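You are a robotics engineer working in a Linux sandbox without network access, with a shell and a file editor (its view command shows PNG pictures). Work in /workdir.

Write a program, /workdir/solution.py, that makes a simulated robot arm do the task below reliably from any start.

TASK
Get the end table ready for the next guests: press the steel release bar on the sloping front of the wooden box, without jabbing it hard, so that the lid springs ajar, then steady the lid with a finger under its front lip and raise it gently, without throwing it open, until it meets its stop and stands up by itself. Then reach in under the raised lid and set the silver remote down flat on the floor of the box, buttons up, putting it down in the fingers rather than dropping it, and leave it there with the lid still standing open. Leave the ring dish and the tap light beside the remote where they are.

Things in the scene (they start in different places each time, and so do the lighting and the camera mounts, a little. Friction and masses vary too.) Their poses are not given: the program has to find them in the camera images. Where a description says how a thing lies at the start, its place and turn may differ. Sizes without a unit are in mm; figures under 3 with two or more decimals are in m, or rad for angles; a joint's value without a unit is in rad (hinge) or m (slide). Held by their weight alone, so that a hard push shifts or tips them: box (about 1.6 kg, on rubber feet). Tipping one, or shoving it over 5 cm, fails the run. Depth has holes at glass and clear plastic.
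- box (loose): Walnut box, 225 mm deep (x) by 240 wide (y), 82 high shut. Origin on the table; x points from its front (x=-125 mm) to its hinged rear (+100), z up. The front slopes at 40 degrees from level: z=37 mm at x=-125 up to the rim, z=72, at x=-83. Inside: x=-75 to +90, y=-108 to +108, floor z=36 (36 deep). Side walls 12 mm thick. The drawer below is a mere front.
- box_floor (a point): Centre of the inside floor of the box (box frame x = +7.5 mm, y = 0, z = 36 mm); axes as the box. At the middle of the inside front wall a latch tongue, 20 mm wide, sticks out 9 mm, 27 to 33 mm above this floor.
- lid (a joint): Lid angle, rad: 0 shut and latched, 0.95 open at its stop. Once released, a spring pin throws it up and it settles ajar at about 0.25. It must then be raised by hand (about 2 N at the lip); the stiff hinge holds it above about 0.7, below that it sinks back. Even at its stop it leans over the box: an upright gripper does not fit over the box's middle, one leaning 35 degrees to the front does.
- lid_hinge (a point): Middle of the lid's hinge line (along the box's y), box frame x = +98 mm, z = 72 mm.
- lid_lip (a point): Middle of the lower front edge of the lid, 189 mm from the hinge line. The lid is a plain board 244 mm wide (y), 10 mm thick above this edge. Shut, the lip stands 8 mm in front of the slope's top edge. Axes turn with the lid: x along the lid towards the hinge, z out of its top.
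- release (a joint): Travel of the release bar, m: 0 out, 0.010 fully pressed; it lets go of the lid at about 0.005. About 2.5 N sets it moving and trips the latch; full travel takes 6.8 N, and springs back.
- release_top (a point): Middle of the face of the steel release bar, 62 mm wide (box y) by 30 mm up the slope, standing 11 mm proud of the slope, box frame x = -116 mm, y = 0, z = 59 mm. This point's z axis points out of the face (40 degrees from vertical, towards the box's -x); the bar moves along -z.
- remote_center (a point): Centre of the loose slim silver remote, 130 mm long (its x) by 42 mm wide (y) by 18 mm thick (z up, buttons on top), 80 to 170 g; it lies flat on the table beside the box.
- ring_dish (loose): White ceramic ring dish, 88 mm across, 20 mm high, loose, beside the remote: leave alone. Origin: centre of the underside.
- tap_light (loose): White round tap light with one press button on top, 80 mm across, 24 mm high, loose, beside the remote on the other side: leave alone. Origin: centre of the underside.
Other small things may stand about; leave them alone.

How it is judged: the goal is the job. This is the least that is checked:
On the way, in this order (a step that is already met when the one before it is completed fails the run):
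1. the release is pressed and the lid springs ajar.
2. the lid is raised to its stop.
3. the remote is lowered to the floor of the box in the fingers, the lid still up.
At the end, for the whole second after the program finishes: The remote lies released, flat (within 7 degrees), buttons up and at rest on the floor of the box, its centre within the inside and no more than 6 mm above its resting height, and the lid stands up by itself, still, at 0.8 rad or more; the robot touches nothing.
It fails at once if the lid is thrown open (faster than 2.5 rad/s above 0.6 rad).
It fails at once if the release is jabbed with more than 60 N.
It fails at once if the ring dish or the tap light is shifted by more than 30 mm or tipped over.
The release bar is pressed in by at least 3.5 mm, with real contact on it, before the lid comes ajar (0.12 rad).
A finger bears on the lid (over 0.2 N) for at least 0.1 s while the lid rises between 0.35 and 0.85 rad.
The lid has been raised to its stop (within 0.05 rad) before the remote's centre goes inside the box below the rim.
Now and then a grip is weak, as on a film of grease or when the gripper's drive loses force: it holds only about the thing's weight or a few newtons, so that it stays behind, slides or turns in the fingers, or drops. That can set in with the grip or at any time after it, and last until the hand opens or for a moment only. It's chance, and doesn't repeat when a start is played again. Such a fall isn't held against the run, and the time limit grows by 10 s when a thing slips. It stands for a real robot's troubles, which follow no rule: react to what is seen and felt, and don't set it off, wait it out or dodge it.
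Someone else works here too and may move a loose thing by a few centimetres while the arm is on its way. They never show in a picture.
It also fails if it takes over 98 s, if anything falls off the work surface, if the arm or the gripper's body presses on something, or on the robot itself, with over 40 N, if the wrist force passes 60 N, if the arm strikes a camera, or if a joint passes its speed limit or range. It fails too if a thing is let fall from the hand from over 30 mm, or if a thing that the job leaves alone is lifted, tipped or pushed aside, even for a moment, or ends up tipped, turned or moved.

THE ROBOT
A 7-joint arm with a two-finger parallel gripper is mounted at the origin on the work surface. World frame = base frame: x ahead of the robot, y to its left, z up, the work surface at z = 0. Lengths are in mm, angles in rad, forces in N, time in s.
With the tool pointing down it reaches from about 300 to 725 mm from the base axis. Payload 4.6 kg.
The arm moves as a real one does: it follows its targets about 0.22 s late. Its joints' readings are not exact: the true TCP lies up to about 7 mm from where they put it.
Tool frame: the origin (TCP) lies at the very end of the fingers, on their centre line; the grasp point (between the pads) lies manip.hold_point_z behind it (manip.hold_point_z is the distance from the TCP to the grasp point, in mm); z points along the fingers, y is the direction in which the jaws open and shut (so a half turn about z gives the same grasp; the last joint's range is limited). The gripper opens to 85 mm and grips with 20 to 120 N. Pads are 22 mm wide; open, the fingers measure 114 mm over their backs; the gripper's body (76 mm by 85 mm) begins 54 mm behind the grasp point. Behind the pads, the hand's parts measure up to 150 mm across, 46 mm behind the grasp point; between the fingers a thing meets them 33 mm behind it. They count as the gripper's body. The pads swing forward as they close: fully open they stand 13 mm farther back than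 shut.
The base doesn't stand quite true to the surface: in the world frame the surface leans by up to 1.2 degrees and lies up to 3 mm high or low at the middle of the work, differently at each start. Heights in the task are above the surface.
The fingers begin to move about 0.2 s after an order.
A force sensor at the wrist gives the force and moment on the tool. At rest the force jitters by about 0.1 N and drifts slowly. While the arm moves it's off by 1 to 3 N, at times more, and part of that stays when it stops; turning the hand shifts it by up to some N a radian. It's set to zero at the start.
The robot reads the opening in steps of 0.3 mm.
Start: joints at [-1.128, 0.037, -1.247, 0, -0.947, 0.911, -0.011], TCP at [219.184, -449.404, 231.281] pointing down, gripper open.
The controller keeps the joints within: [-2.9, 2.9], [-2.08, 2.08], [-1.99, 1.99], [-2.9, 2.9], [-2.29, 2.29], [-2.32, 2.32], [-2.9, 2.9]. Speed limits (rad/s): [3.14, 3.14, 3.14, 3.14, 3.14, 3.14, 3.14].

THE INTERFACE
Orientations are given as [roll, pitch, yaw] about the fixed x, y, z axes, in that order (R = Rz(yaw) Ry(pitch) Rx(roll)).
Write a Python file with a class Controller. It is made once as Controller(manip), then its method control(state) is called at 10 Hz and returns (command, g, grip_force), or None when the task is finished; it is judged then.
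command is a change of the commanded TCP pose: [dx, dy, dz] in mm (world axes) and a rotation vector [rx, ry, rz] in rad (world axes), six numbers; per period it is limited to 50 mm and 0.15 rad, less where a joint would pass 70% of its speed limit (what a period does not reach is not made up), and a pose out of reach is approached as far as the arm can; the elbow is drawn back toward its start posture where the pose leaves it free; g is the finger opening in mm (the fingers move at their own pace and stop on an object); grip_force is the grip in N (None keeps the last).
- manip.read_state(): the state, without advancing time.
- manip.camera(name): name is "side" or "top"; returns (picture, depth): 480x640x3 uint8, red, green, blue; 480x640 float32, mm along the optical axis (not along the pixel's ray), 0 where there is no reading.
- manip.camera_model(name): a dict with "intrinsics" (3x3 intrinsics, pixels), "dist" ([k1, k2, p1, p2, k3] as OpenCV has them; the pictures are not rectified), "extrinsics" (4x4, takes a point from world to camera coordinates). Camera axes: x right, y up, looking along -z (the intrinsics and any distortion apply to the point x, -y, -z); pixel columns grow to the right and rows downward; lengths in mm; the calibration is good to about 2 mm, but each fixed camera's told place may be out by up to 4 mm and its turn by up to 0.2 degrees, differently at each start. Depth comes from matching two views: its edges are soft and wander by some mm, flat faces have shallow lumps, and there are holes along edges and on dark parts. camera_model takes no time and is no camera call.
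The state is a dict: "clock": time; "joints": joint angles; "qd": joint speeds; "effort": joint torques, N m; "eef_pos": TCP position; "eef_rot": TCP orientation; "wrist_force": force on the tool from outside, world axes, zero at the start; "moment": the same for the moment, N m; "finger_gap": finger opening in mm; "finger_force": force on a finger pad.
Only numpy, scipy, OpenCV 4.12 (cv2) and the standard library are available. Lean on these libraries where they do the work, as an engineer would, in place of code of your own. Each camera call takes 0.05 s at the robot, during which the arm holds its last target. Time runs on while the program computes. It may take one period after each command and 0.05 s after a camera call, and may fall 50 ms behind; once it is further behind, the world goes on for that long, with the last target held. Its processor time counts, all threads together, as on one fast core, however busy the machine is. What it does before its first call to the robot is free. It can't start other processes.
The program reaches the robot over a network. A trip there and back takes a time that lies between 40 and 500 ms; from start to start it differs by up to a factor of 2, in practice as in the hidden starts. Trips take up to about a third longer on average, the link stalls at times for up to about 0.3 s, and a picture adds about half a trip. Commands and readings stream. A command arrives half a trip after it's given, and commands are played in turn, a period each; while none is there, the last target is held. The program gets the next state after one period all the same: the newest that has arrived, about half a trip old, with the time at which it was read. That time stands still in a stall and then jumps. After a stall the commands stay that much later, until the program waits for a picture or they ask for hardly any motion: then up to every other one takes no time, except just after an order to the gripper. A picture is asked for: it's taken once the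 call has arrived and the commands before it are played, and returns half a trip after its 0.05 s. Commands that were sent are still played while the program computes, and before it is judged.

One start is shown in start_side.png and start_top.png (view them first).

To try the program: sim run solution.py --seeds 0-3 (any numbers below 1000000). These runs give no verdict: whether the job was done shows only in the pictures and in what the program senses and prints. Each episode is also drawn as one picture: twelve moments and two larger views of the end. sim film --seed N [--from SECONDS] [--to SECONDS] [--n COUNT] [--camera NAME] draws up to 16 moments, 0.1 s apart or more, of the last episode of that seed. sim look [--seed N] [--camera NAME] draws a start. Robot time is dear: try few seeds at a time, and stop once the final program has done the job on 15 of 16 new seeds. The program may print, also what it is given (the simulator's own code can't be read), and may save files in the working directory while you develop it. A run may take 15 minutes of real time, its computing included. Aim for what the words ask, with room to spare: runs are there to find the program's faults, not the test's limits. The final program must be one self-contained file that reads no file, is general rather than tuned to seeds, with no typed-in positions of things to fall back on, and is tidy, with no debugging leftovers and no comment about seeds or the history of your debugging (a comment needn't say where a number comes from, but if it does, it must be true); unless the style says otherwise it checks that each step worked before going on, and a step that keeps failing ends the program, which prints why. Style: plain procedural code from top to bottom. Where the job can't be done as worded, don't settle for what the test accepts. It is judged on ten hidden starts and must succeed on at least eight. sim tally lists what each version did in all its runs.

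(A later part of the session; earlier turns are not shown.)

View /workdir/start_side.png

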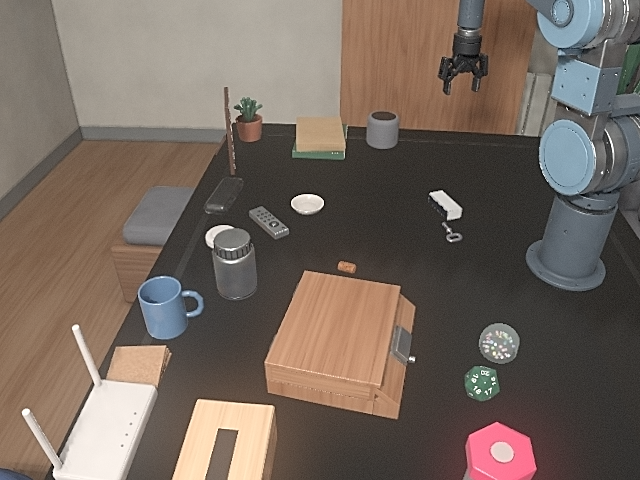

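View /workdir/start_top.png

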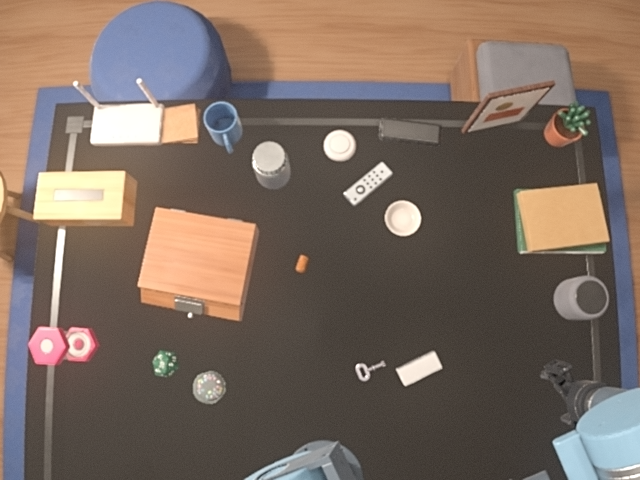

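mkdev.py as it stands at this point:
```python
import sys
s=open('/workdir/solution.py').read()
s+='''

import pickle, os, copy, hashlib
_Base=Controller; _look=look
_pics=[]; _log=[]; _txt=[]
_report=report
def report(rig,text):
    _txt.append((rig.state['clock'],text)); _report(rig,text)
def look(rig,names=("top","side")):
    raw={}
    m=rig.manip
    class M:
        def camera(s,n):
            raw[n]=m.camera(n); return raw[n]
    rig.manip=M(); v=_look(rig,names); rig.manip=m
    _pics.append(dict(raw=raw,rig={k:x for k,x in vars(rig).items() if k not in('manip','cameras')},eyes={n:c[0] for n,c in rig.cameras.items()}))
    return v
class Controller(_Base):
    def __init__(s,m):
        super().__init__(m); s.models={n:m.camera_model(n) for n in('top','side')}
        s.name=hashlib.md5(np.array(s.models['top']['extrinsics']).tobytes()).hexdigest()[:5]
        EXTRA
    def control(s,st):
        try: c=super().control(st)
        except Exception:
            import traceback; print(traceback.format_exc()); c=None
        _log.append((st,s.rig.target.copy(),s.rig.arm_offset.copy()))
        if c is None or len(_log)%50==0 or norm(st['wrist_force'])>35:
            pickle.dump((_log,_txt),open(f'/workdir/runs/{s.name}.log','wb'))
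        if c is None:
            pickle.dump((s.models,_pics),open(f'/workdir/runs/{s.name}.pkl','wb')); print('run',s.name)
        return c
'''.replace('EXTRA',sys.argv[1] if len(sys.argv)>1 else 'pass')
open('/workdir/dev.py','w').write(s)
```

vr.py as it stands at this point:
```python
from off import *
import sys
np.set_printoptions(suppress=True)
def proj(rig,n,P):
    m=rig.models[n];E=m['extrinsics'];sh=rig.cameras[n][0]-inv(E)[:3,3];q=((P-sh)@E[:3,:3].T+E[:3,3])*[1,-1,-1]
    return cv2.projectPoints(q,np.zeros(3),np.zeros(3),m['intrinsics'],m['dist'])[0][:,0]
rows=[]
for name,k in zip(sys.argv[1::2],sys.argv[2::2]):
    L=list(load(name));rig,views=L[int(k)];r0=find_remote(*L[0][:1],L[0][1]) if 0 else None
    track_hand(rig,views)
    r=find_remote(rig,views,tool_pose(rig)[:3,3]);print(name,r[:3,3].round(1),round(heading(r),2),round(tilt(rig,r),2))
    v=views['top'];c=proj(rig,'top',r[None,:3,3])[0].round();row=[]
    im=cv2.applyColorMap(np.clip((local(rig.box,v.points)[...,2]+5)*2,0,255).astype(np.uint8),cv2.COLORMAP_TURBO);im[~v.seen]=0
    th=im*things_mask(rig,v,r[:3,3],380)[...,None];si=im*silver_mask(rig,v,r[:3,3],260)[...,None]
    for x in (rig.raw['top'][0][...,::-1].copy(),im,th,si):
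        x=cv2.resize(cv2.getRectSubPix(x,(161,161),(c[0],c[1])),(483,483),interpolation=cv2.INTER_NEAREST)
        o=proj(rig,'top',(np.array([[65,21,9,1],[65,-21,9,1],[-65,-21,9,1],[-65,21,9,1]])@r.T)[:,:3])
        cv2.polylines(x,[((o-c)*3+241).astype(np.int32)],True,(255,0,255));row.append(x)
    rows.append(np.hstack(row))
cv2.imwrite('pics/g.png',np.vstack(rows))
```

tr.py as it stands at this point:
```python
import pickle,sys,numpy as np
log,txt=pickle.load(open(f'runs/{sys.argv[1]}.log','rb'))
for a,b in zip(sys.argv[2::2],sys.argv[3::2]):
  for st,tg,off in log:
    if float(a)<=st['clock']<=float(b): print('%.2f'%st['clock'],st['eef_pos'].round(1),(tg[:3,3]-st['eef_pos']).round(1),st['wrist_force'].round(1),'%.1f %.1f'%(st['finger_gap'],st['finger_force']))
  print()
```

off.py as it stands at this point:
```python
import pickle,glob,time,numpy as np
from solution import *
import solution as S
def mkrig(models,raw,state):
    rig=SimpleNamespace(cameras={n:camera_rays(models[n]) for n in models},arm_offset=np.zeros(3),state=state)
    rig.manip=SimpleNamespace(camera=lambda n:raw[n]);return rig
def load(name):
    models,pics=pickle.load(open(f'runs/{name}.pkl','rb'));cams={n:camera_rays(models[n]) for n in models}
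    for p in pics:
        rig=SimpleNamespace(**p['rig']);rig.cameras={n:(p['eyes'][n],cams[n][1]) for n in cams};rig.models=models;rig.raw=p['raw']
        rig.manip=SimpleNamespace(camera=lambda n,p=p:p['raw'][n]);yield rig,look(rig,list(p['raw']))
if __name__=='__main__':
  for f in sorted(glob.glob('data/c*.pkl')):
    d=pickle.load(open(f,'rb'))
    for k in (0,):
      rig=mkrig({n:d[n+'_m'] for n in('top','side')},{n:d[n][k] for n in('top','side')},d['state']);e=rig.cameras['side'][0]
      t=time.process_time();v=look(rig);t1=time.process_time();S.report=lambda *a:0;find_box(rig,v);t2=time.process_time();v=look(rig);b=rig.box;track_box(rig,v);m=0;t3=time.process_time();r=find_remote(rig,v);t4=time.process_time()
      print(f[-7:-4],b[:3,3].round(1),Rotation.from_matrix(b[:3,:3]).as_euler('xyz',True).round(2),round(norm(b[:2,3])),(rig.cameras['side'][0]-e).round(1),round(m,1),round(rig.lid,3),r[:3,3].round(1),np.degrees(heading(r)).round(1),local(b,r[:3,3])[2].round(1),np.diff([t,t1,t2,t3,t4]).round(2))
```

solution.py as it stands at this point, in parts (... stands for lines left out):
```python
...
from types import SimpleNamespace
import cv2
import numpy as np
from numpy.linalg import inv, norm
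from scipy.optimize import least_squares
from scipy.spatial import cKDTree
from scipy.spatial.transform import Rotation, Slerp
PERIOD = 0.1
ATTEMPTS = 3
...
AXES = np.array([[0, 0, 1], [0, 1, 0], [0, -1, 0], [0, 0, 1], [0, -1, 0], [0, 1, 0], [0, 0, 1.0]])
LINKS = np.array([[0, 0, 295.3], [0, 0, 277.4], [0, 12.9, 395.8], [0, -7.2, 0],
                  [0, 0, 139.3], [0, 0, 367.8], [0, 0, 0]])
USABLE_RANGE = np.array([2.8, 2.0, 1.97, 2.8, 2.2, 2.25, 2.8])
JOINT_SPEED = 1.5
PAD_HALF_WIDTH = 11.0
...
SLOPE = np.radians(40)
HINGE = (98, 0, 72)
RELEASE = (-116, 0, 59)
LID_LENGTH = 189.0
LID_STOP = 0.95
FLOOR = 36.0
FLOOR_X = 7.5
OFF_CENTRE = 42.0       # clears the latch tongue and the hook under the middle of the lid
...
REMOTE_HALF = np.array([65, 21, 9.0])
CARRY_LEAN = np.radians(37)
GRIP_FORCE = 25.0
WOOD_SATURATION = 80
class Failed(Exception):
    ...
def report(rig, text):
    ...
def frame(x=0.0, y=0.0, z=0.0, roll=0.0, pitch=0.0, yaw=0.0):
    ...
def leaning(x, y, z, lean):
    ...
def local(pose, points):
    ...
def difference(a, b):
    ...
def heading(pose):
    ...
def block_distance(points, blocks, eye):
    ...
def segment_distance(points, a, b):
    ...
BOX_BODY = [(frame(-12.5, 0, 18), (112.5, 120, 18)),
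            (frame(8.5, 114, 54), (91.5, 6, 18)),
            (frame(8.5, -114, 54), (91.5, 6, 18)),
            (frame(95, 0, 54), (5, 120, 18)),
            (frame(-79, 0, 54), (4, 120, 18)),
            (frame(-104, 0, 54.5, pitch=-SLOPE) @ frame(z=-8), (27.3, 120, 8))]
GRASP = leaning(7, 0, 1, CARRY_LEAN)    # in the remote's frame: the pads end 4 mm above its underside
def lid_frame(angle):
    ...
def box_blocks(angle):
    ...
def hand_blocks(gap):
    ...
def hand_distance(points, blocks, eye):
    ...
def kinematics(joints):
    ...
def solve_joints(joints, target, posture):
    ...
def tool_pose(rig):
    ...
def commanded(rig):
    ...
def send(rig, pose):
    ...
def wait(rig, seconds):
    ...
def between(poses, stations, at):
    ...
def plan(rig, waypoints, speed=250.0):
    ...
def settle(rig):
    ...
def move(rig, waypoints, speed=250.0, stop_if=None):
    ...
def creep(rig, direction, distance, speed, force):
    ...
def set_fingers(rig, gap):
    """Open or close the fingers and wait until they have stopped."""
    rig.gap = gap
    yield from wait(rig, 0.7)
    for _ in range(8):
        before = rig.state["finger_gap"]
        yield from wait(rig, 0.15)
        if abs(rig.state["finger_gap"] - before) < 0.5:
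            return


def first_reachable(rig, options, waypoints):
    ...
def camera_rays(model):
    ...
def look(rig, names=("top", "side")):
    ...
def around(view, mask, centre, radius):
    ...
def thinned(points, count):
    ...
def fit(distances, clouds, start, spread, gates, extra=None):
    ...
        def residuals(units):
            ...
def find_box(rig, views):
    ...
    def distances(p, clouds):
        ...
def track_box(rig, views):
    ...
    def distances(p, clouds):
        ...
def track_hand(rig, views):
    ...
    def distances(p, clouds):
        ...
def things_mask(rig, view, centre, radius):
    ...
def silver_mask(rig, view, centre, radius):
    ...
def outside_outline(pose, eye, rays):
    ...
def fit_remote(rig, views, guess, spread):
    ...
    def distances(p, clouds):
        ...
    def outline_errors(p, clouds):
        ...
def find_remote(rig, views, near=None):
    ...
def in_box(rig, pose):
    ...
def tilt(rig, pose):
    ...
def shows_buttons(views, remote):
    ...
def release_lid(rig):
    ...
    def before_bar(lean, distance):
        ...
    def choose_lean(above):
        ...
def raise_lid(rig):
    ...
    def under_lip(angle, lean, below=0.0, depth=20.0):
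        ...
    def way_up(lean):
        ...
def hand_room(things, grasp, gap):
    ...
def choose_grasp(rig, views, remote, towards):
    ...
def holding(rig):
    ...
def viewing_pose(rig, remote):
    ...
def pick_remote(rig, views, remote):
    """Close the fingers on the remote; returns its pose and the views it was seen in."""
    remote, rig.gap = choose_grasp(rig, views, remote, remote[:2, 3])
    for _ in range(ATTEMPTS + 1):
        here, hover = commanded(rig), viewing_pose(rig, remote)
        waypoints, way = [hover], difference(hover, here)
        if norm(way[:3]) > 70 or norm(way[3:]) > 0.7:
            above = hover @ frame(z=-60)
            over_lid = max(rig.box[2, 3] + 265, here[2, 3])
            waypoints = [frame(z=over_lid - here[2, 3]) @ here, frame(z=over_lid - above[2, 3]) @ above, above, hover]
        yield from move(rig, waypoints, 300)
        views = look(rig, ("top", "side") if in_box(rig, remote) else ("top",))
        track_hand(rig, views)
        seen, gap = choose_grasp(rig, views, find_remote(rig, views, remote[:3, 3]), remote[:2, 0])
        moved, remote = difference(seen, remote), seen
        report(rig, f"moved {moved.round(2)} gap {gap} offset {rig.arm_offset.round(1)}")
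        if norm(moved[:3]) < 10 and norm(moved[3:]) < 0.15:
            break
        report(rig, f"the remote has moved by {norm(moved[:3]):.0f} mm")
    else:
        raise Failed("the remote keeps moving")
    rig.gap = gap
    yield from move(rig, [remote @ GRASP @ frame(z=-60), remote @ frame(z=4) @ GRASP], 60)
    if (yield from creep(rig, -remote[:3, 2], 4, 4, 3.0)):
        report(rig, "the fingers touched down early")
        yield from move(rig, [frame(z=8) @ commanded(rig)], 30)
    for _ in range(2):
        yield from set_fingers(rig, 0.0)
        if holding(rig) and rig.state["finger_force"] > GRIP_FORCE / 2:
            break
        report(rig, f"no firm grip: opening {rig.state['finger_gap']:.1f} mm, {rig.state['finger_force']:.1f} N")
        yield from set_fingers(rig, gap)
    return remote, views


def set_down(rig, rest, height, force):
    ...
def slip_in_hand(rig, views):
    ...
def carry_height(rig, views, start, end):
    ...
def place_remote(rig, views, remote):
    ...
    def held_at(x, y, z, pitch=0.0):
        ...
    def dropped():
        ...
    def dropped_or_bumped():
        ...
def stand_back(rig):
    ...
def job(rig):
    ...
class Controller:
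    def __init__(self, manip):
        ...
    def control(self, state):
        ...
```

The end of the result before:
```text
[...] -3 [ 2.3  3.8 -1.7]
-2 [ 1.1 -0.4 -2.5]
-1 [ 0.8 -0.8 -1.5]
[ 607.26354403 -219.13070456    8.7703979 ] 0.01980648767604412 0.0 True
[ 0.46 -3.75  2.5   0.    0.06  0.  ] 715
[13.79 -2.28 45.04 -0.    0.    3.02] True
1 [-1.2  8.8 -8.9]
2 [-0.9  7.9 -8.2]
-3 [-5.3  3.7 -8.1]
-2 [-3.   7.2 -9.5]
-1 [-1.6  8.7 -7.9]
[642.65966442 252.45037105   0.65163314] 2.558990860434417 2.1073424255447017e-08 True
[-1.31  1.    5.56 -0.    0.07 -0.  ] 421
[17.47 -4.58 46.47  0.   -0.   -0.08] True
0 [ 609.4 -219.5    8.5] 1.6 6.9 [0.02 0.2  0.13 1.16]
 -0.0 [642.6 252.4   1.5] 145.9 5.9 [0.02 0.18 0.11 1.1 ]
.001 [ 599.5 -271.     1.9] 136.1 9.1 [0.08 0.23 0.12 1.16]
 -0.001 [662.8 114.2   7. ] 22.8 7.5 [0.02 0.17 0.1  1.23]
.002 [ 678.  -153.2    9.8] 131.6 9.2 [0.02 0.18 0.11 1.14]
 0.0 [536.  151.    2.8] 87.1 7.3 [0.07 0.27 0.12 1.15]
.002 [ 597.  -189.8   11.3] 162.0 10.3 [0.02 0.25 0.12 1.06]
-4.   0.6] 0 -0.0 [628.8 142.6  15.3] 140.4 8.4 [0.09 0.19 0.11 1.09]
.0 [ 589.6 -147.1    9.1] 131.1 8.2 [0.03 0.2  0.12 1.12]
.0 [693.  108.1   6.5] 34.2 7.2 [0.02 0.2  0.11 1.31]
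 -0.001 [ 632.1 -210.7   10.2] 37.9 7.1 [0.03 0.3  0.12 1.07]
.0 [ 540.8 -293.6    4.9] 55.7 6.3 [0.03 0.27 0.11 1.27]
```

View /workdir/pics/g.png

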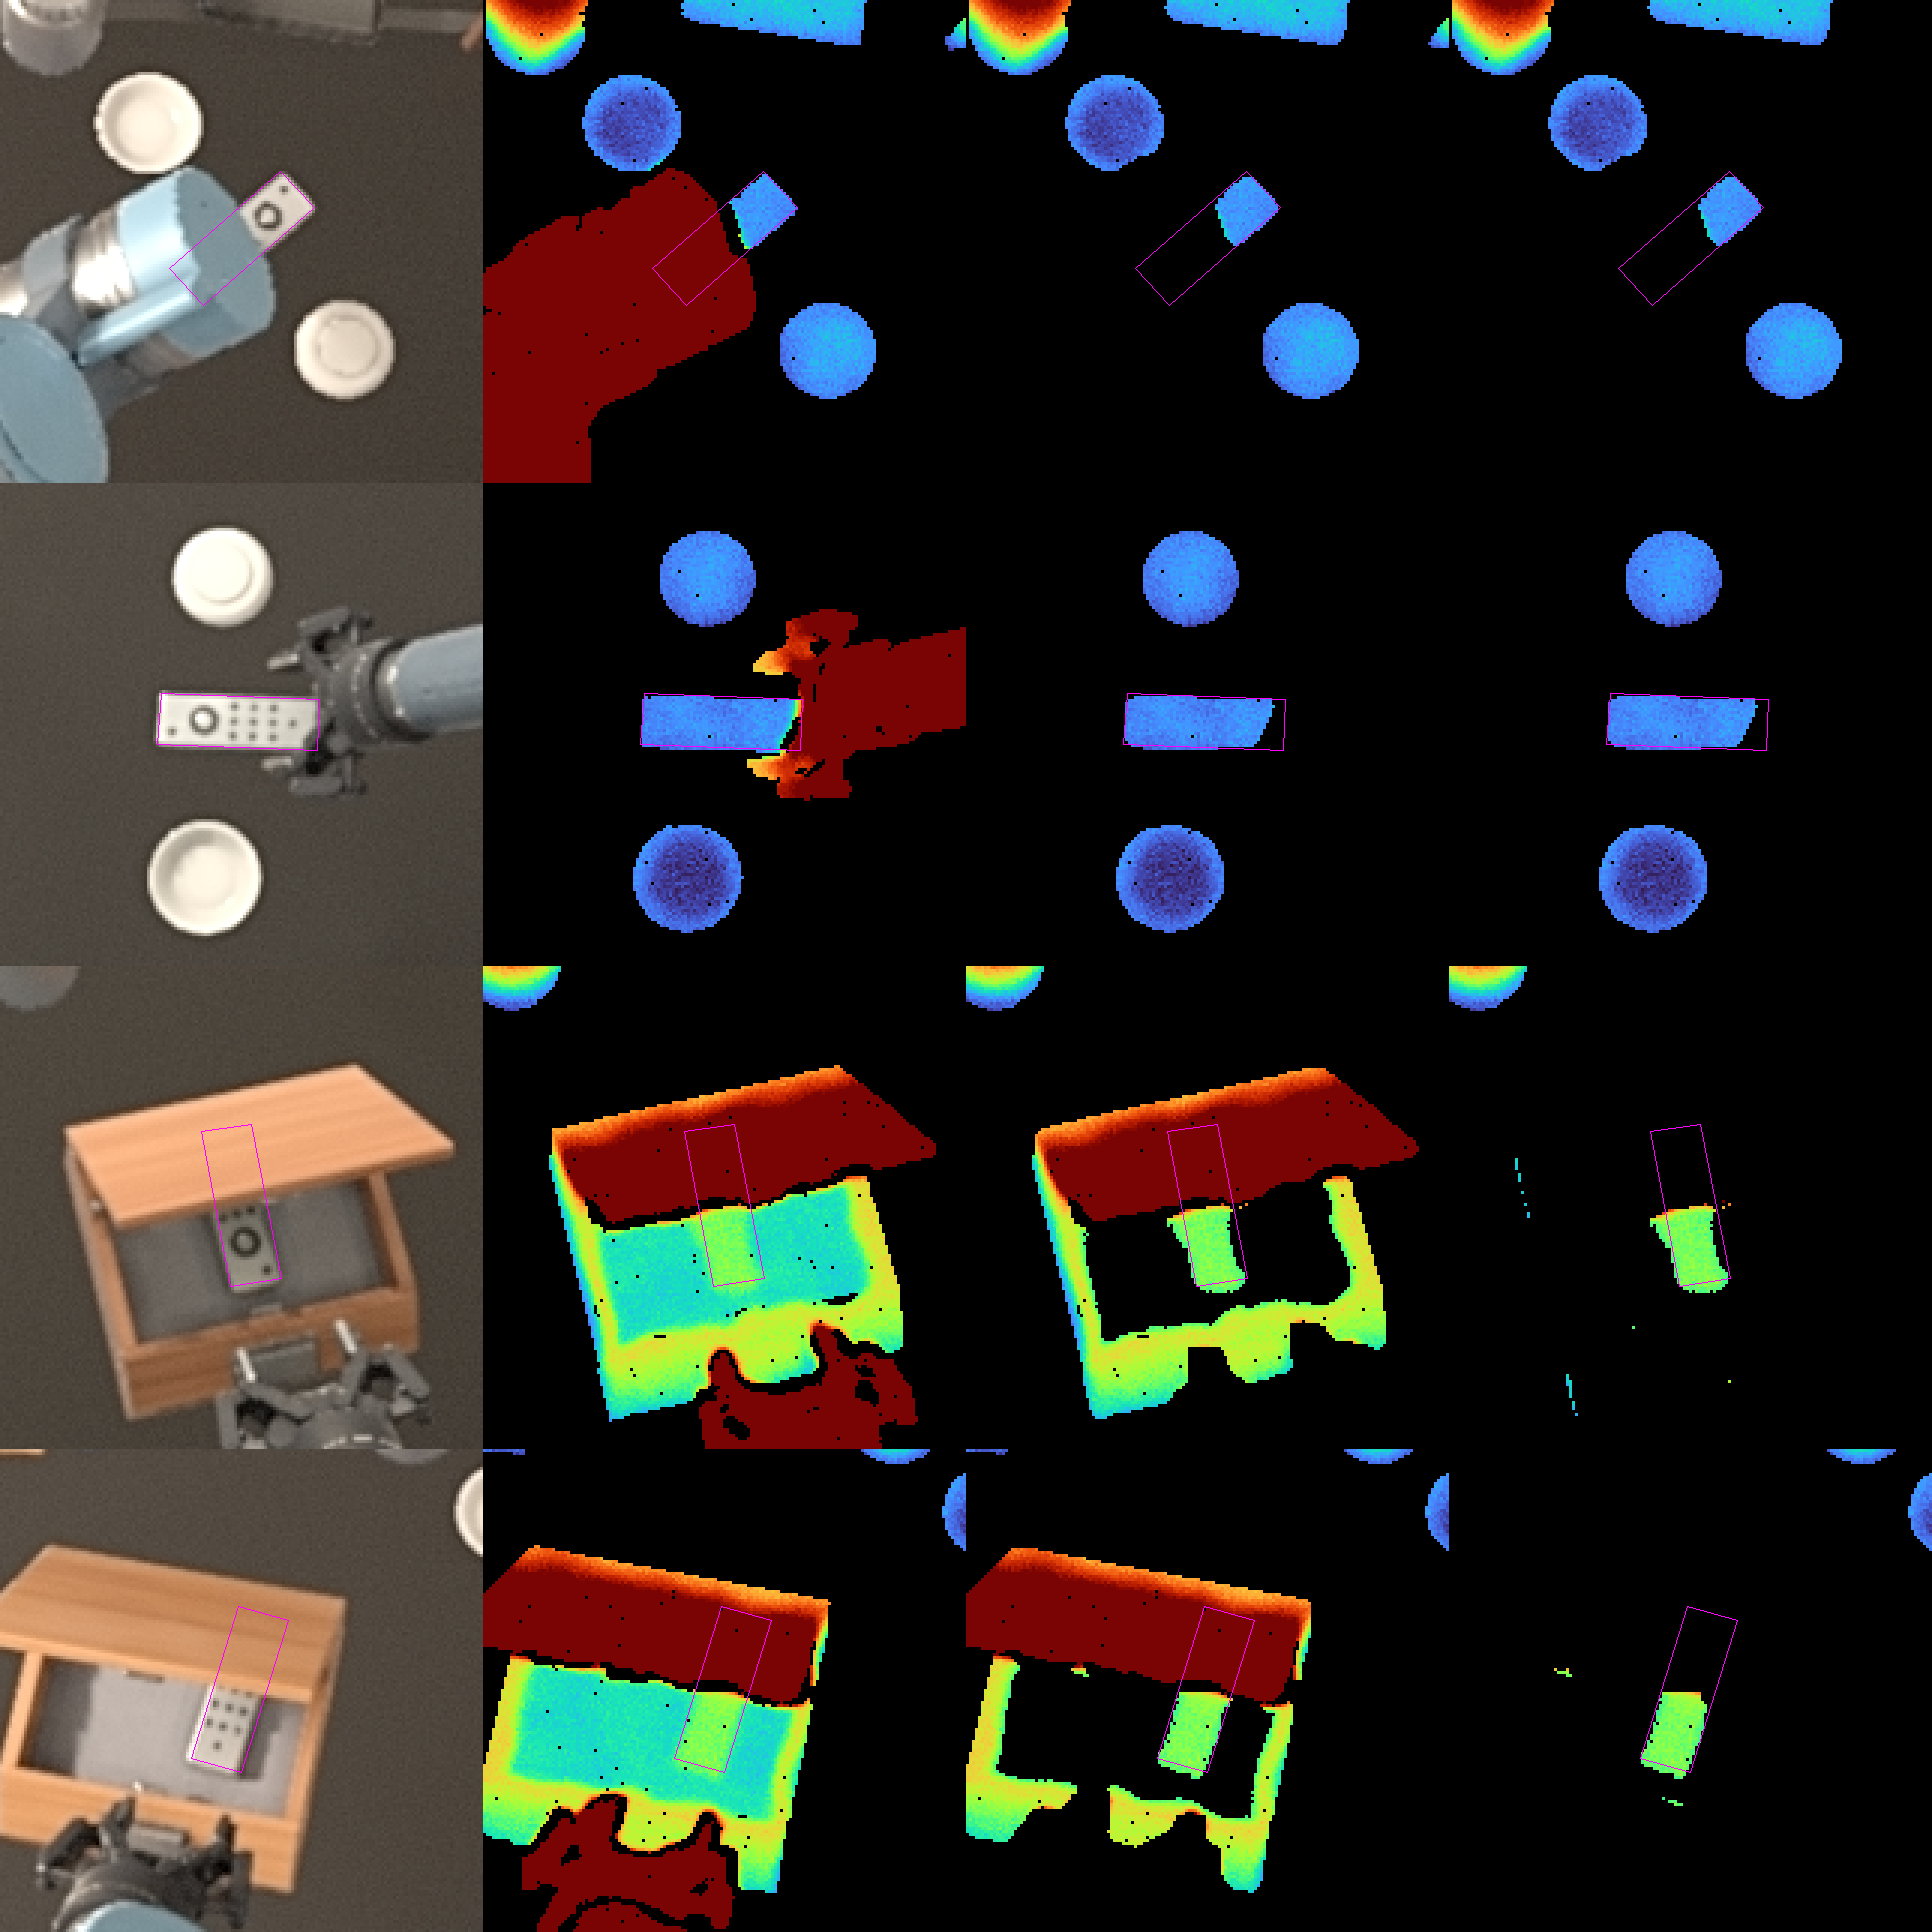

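```bash
cd /workdir; python3 - <<'E'
s=open('solution.py').read()
def rep(a,b):
    global s
    assert s.count(a)==1,a
    s=s.replace(a,b)
rep('''        views = look(rig, ("top", "side") if in_box(rig, remote) else ("top",))
        track_hand(rig, views)
        seen, gap = choose''','''        if in_box(rig, remote):         # between the hand and the lid there is no second look at it
            track_hand(rig, look(rig))
            break
        views = look(rig, ("top",))
        track_hand(rig, views)
        seen, rig.gap = choose''')
rep('gap {gap} offset','gap {rig.gap} offset')
rep("    rig.gap = gap\n    yield from move(rig, [remote @ GRASP","    gap = rig.gap\n    yield from move(rig, [remote @ GRASP")
open('solution.py','w').write(s)
E
python3 mkdev.py; sim run dev.py --seeds 3-6
```

```text
seed 3: ran (50.6 s, 2.85 s of it while the program computed)
  peaks (forces smoothed over 0.04 s; joint_speed as a share of its limit): {'wrist_N': 12.91, 'joint_speed': 0.43}; upsets: ['box was moved 25 mm at 2.6 s']
  printed:
      0.0 s  box at [ 533. -182.   -4.], turned 2.0 deg
     11.0 s  pressed the release, lid at 0.24 rad
     20.8 s  lid on the finger at 0.863 rad felt True
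     22.4 s  the lid stands at 0.961 rad
     26.3 s  moved [-1.09 -0.67  1.26 -0.   -0.    0.01] gap 70.0 offset [-2.5 -1.1 -3.4]
     36.3 s  in hand [ 0.3  -4.48  4.48  0.    0.07 -0.  ] 614 lid 0.968 offset [-1.1 -2.8 -3. ]
     44.9 s  set down True [ 0.5 -0.3 -2.6]
     48.2 s  the remote lies at (-30, 48, 45) in the box's frame, tilted 0.00 rad; the lid is at 0.96 rad
     48.2 s  done
    run e2e8c
seed 4: ran (50.48 s, 2.82 s of it while the program computed)
  peaks (forces smoothed over 0.04 s; joint_speed as a share of its limit): {'wrist_N': 10.97, 'joint_speed': 0.48}
  printed:
      0.0 s  box at [537. 245.  -6.], turned 350.6 deg
     11.3 s  pressed the release, lid at 0.24 rad
     20.4 s  lid on the finger at 0.863 rad felt True
     21.9 s  the lid stands at 0.946 rad
     26.4 s  moved [-0.61  0.63  0.98  0.    0.    0.01] gap 70.0 offset [ -5.2  -0.7 -10.6]
     35.9 s  in hand [ 0.03 -3.55  4.    0.    0.03 -0.  ] 586 lid 0.946 offset [ -5.   -2.  -10.4]
     44.2 s  set down True [ 0.5  0.1 -1.7]
     47.5 s  the remote lies at (-34, -46, 46) in the box's frame, tilted 0.00 rad; the lid is at 0.94 rad
     47.5 s  done
    run 1e48f
seed 5: ran (51.19 s, 2.59 s of it while the program computed)
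  peaks (forces smoothed over 0.04 s; joint_speed as a share of its limit): {'wrist_N': 12.74, 'joint_speed': 0.43}
  printed:
      0.0 s  box at [ 508. -292.  -13.], turned 355.2 deg
     11.0 s  pressed the release, lid at 0.24 rad
     20.5 s  lid on the finger at 0.864 rad felt True
     22.1 s  the lid stands at 0.943 rad
     26.6 s  moved [-0.26 -0.89  0.06 -0.    0.   -0.01] gap 70.0 offset [-3.  -0.6 -6.7]
     37.5 s  in hand [-4.17 -2.2   3.24 -0.    0.08  0.  ] 529 lid 0.952 offset [-5.3  1.2 -9.5]
     45.4 s  set down True [ 0.5 -0.4 -0.3]
     48.7 s  the remote lies at (-2, 42, 42) in the box's frame, tilted 0.00 rad; the lid is at 0.95 rad
     48.7 s  done
    run 5fa6e
seed 6: ran (49.66 s, 2.29 s of it while the program computed)
  peaks (forces smoothed over 0.04 s; joint_speed as a share of its limit): {'wrist_N': 15.47, 'joint_speed': 0.47}
  printed:
      0.0 s  box at [527. 283.   3.], turned 357.2 deg
     11.8 s  pressed the release, lid at 0.24 rad
     21.8 s  lid on the finger at 0.866 rad felt True
     23.5 s  the lid stands at 0.946 rad
     28.1 s  moved [-0.38  0.25  0.18 -0.    0.   -0.  ] gap 70.0 offset [-3.5 -0.1 -4.3]
     37.2 s  in hand [ 1.22 -1.38  0.58  0.    0.06 -0.  ] 571 lid 0.944 offset [-5.4 -2.8 -2.4]
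     43.9 s  set down True [0.7 0.1 3.8]
     47.3 s  the remote lies at (14, -47, 47) in the box's frame, tilted 0.00 rad; the lid is at 0.95 rad
     47.3 s  done
    run 6d56c
seed 3 drawn, picture: /workdir/pics/film_24_3.png
seed 4 drawn, picture: /workdir/pics/film_24_4.png
seed 5 drawn, picture: /workdir/pics/film_24_5.png
seed 6 drawn, picture: /workdir/pics/film_24_6.png
4 run
```

```bash
cd /workdir; python3 vr.py e2e8c -1 1e48f -1 5fa6e -1 6d56c -1; python3 tr.py 6d56c 42.8 44.6; python3 tr.py e2e8c 44 45.6; python3 - <<'E'
from off import *
for n in('6d56c','e2e8c','1e48f','5fa6e'):
    log,txt=pickle.load(open(f'runs/{n}.log','rb'))
    F=np.array([l[0]['wrist_force'] for l in log]);t=np.array([l[0]['clock'] for l in log]);from scipy.ndimage import median_filter
    d=norm(F-median_filter(F,(41,1)),axis=1);print(n,[(round(a,1),round(b)) for a,b in zip(t[d>5].tolist(),d[d>5])])
E
```

View /workdir/pics/g.png

```text
e2e8c [ 490.4 -113.3   39.7] -0.08 0.0
1e48f [539.5 197.   40.7] 2.88 0.0
5fa6e [ 490.4 -243.1   29.6] -0.18 0.0
6d56c [539.9 234.9  49.8] -0.08 0.0
42.82 [546.7 242.9  57.6] [-0.1  0.1 -2. ] [-1.5 -0.3 -2.2] 41.1 26.7
42.91 [546.7 242.9  57.3] [-0.1  0.1 -2.1] [-1.7 -0.4 -1.9] 41.1 26.7
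43.01 [546.7 242.9  57. ] [-0.1  0.1 -2.2] [-1.6 -0.4 -1.8] 41.1 26.7
43.12 [546.8 242.9  56.7] [-0.1  0.1 -2.2] [-1.8 -0.3 -1.8] 41.1 26.7
43.23 [546.8 242.9  56.5] [-0.2  0.1 -2.3] [-2.  -0.2 -2. ] 41.1 26.7
43.32 [546.8 243.   56.3] [-0.2  0.1 -2.3] [-1.7 -0.5 -1.8] 41.1 26.7
43.42 [546.8 242.9  55.8] [-0.2  0.1 -2.2] [-1.6 -0.3 -2. ] 41.1 26.7
43.52 [546.8 242.8  55.4] [-0.2  0.2 -2.1] [-1.5 -0.5 -2.2] 41.1 26.7
43.59 [546.8 242.8  55.1] [-0.2  0.2 -2.2] [-1.4 -0.2 -1.3] 41.1 26.8
43.59 [546.8 242.8  55.1] [-0.2  0.2 -2.3] [-1.4 -0.2 -1.3] 41.1 26.8
43.82 [547.1 243.   54.9] [-0.5  0.  -0.4] [-3.5 -1.6  7.4] 41.1 27.6
43.92 [547.3 243.1  54.9] [-0.7 -0.1 -0.3] [-4.  -1.3 10.7] 41.1 27.9
44.02 [547.5 243.2  54.8] [-0.9 -0.1 -0.3] [-4.6 -1.5 13.4] 41.1 28.2
44.12 [547.6 243.2  54.8] [-1.  -0.2 -0.3] [-4.7 -1.3 14.6] 41.1 28.3
44.23 [547.7 243.2  54.8] [-1.  -0.2 -0.3] [-4.6 -1.2 13.6] 41.1 28.2
44.33 [547.7 243.3  54.9] [-1.  -0.2 -0.4] [-3.1 -0.8  7.8] 41.1 27.6
44.42 [547.3 243.1  54.6] [-0.6 -0.1 -0.1] [-1.8 -0.2 -0.7] 51.8 0.0
44.52 [546.9 243.2  54.4] [-0.3 -0.1  0.1] [-1.7 -0.4 -0.9] 60.1 0.0

44.09 [ 534.7 -115.6   44.9] [ 0.   0.1 -1.8] [-1.   0.2 -1.7] 41.4 26.3
44.19 [ 534.7 -115.6   44.5] [ 0.   0.1 -1.8] [-0.8  0.4 -1.4] 41.4 26.3
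44.28 [ 534.7 -115.6   44.2] [ 0.   0.1 -1.9] [-0.8  0.1 -1.7] 41.4 26.3
44.38 [ 534.7 -115.6   43.8] [ 0.   0.2 -1.9] [-0.8  0.3 -1.5] 41.4 26.3
44.49 [ 534.7 -115.6   43.5] [ 0.   0.2 -1.8] [-0.8  0.2 -1.5] 41.4 26.3
44.59 [ 534.7 -115.6   43.1] [ 0.   0.1 -1.8] [-0.7  0.2 -1.3] 41.4 26.3
44.68 [ 534.7 -115.6   42.8] [ 0.   0.1 -1.9] [-0.7  0.2 -1.1] 41.4 26.4
44.78 [ 534.9 -115.7   42.7] [-0.2  0.2 -0.2] [-1.6  0.6  2.9] 41.4 26.8
44.89 [ 535.2 -115.8   42.6] [-0.5  0.3 -0.2] [-3.   0.8  8.2] 41.4 27.3
44.98 [ 535.4 -115.9   42.6] [-0.7  0.4 -0.2] [-3.8  1.1 11.6] 41.4 27.7
45.10 [ 535.6 -116.    42.6] [-0.9  0.5 -0.1] [-3.6  1.2 11.5] 41.4 27.7
45.19 [ 535.6 -116.    42.6] [-0.9  0.5 -0.1] [-3.4  1.4 11.7] 41.4 27.7
45.28 [ 535.5 -116.    42.5] [-0.8  0.5 -0.1] [-1.4  0.7 -0.7] 43.8 0.0
45.39 [ 534.9 -116.    42.1] [-0.2  0.5  0.3] [-0.8  0.3  0.1] 59.0 0.0
45.49 [ 534.5 -115.9   41.9] [0.2 0.4 0.5] [-0.9  0.3 -0.1] 60.1 0.0
45.57 [ 534.5 -115.8   42. ] [0.2 0.4 0.5] [-1.   0.1 -0.2] 60.1 0.0

6d56c [(10.1, 5), (10.5, 5), (10.5, 5), (10.7, 5), (10.8, 5), (10.9, 7), (11.0, 6), (22.0, 5), (22.1, 6), (43.8, 9), (43.9, 12), (44.0, 15), (44.1, 16), (44.2, 15), (44.3, 9)]
e2e8c [(9.5, 5), (9.6, 5), (9.7, 5), (9.8, 5), (9.9, 5), (10.1, 6), (10.2, 6), (20.9, 5), (21.0, 6), (44.9, 9), (45.0, 13), (45.1, 12), (45.2, 12)]
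1e48f [(10.5, 5), (44.2, 9), (44.3, 12), (44.4, 10), (44.5, 10)]
5fa6e [(9.3, 5), (9.5, 5), (9.6, 5), (9.7, 5), (9.8, 6), (9.9, 6), (10.0, 5), (10.1, 6), (10.2, 5), (20.7, 6), (20.8, 5), (31.7, 7), (32.2, 5), (45.3, 5), (45.4, 9), (45.5, 12), (45.6, 13), (45.7, 12), (45.8, 10)]
```

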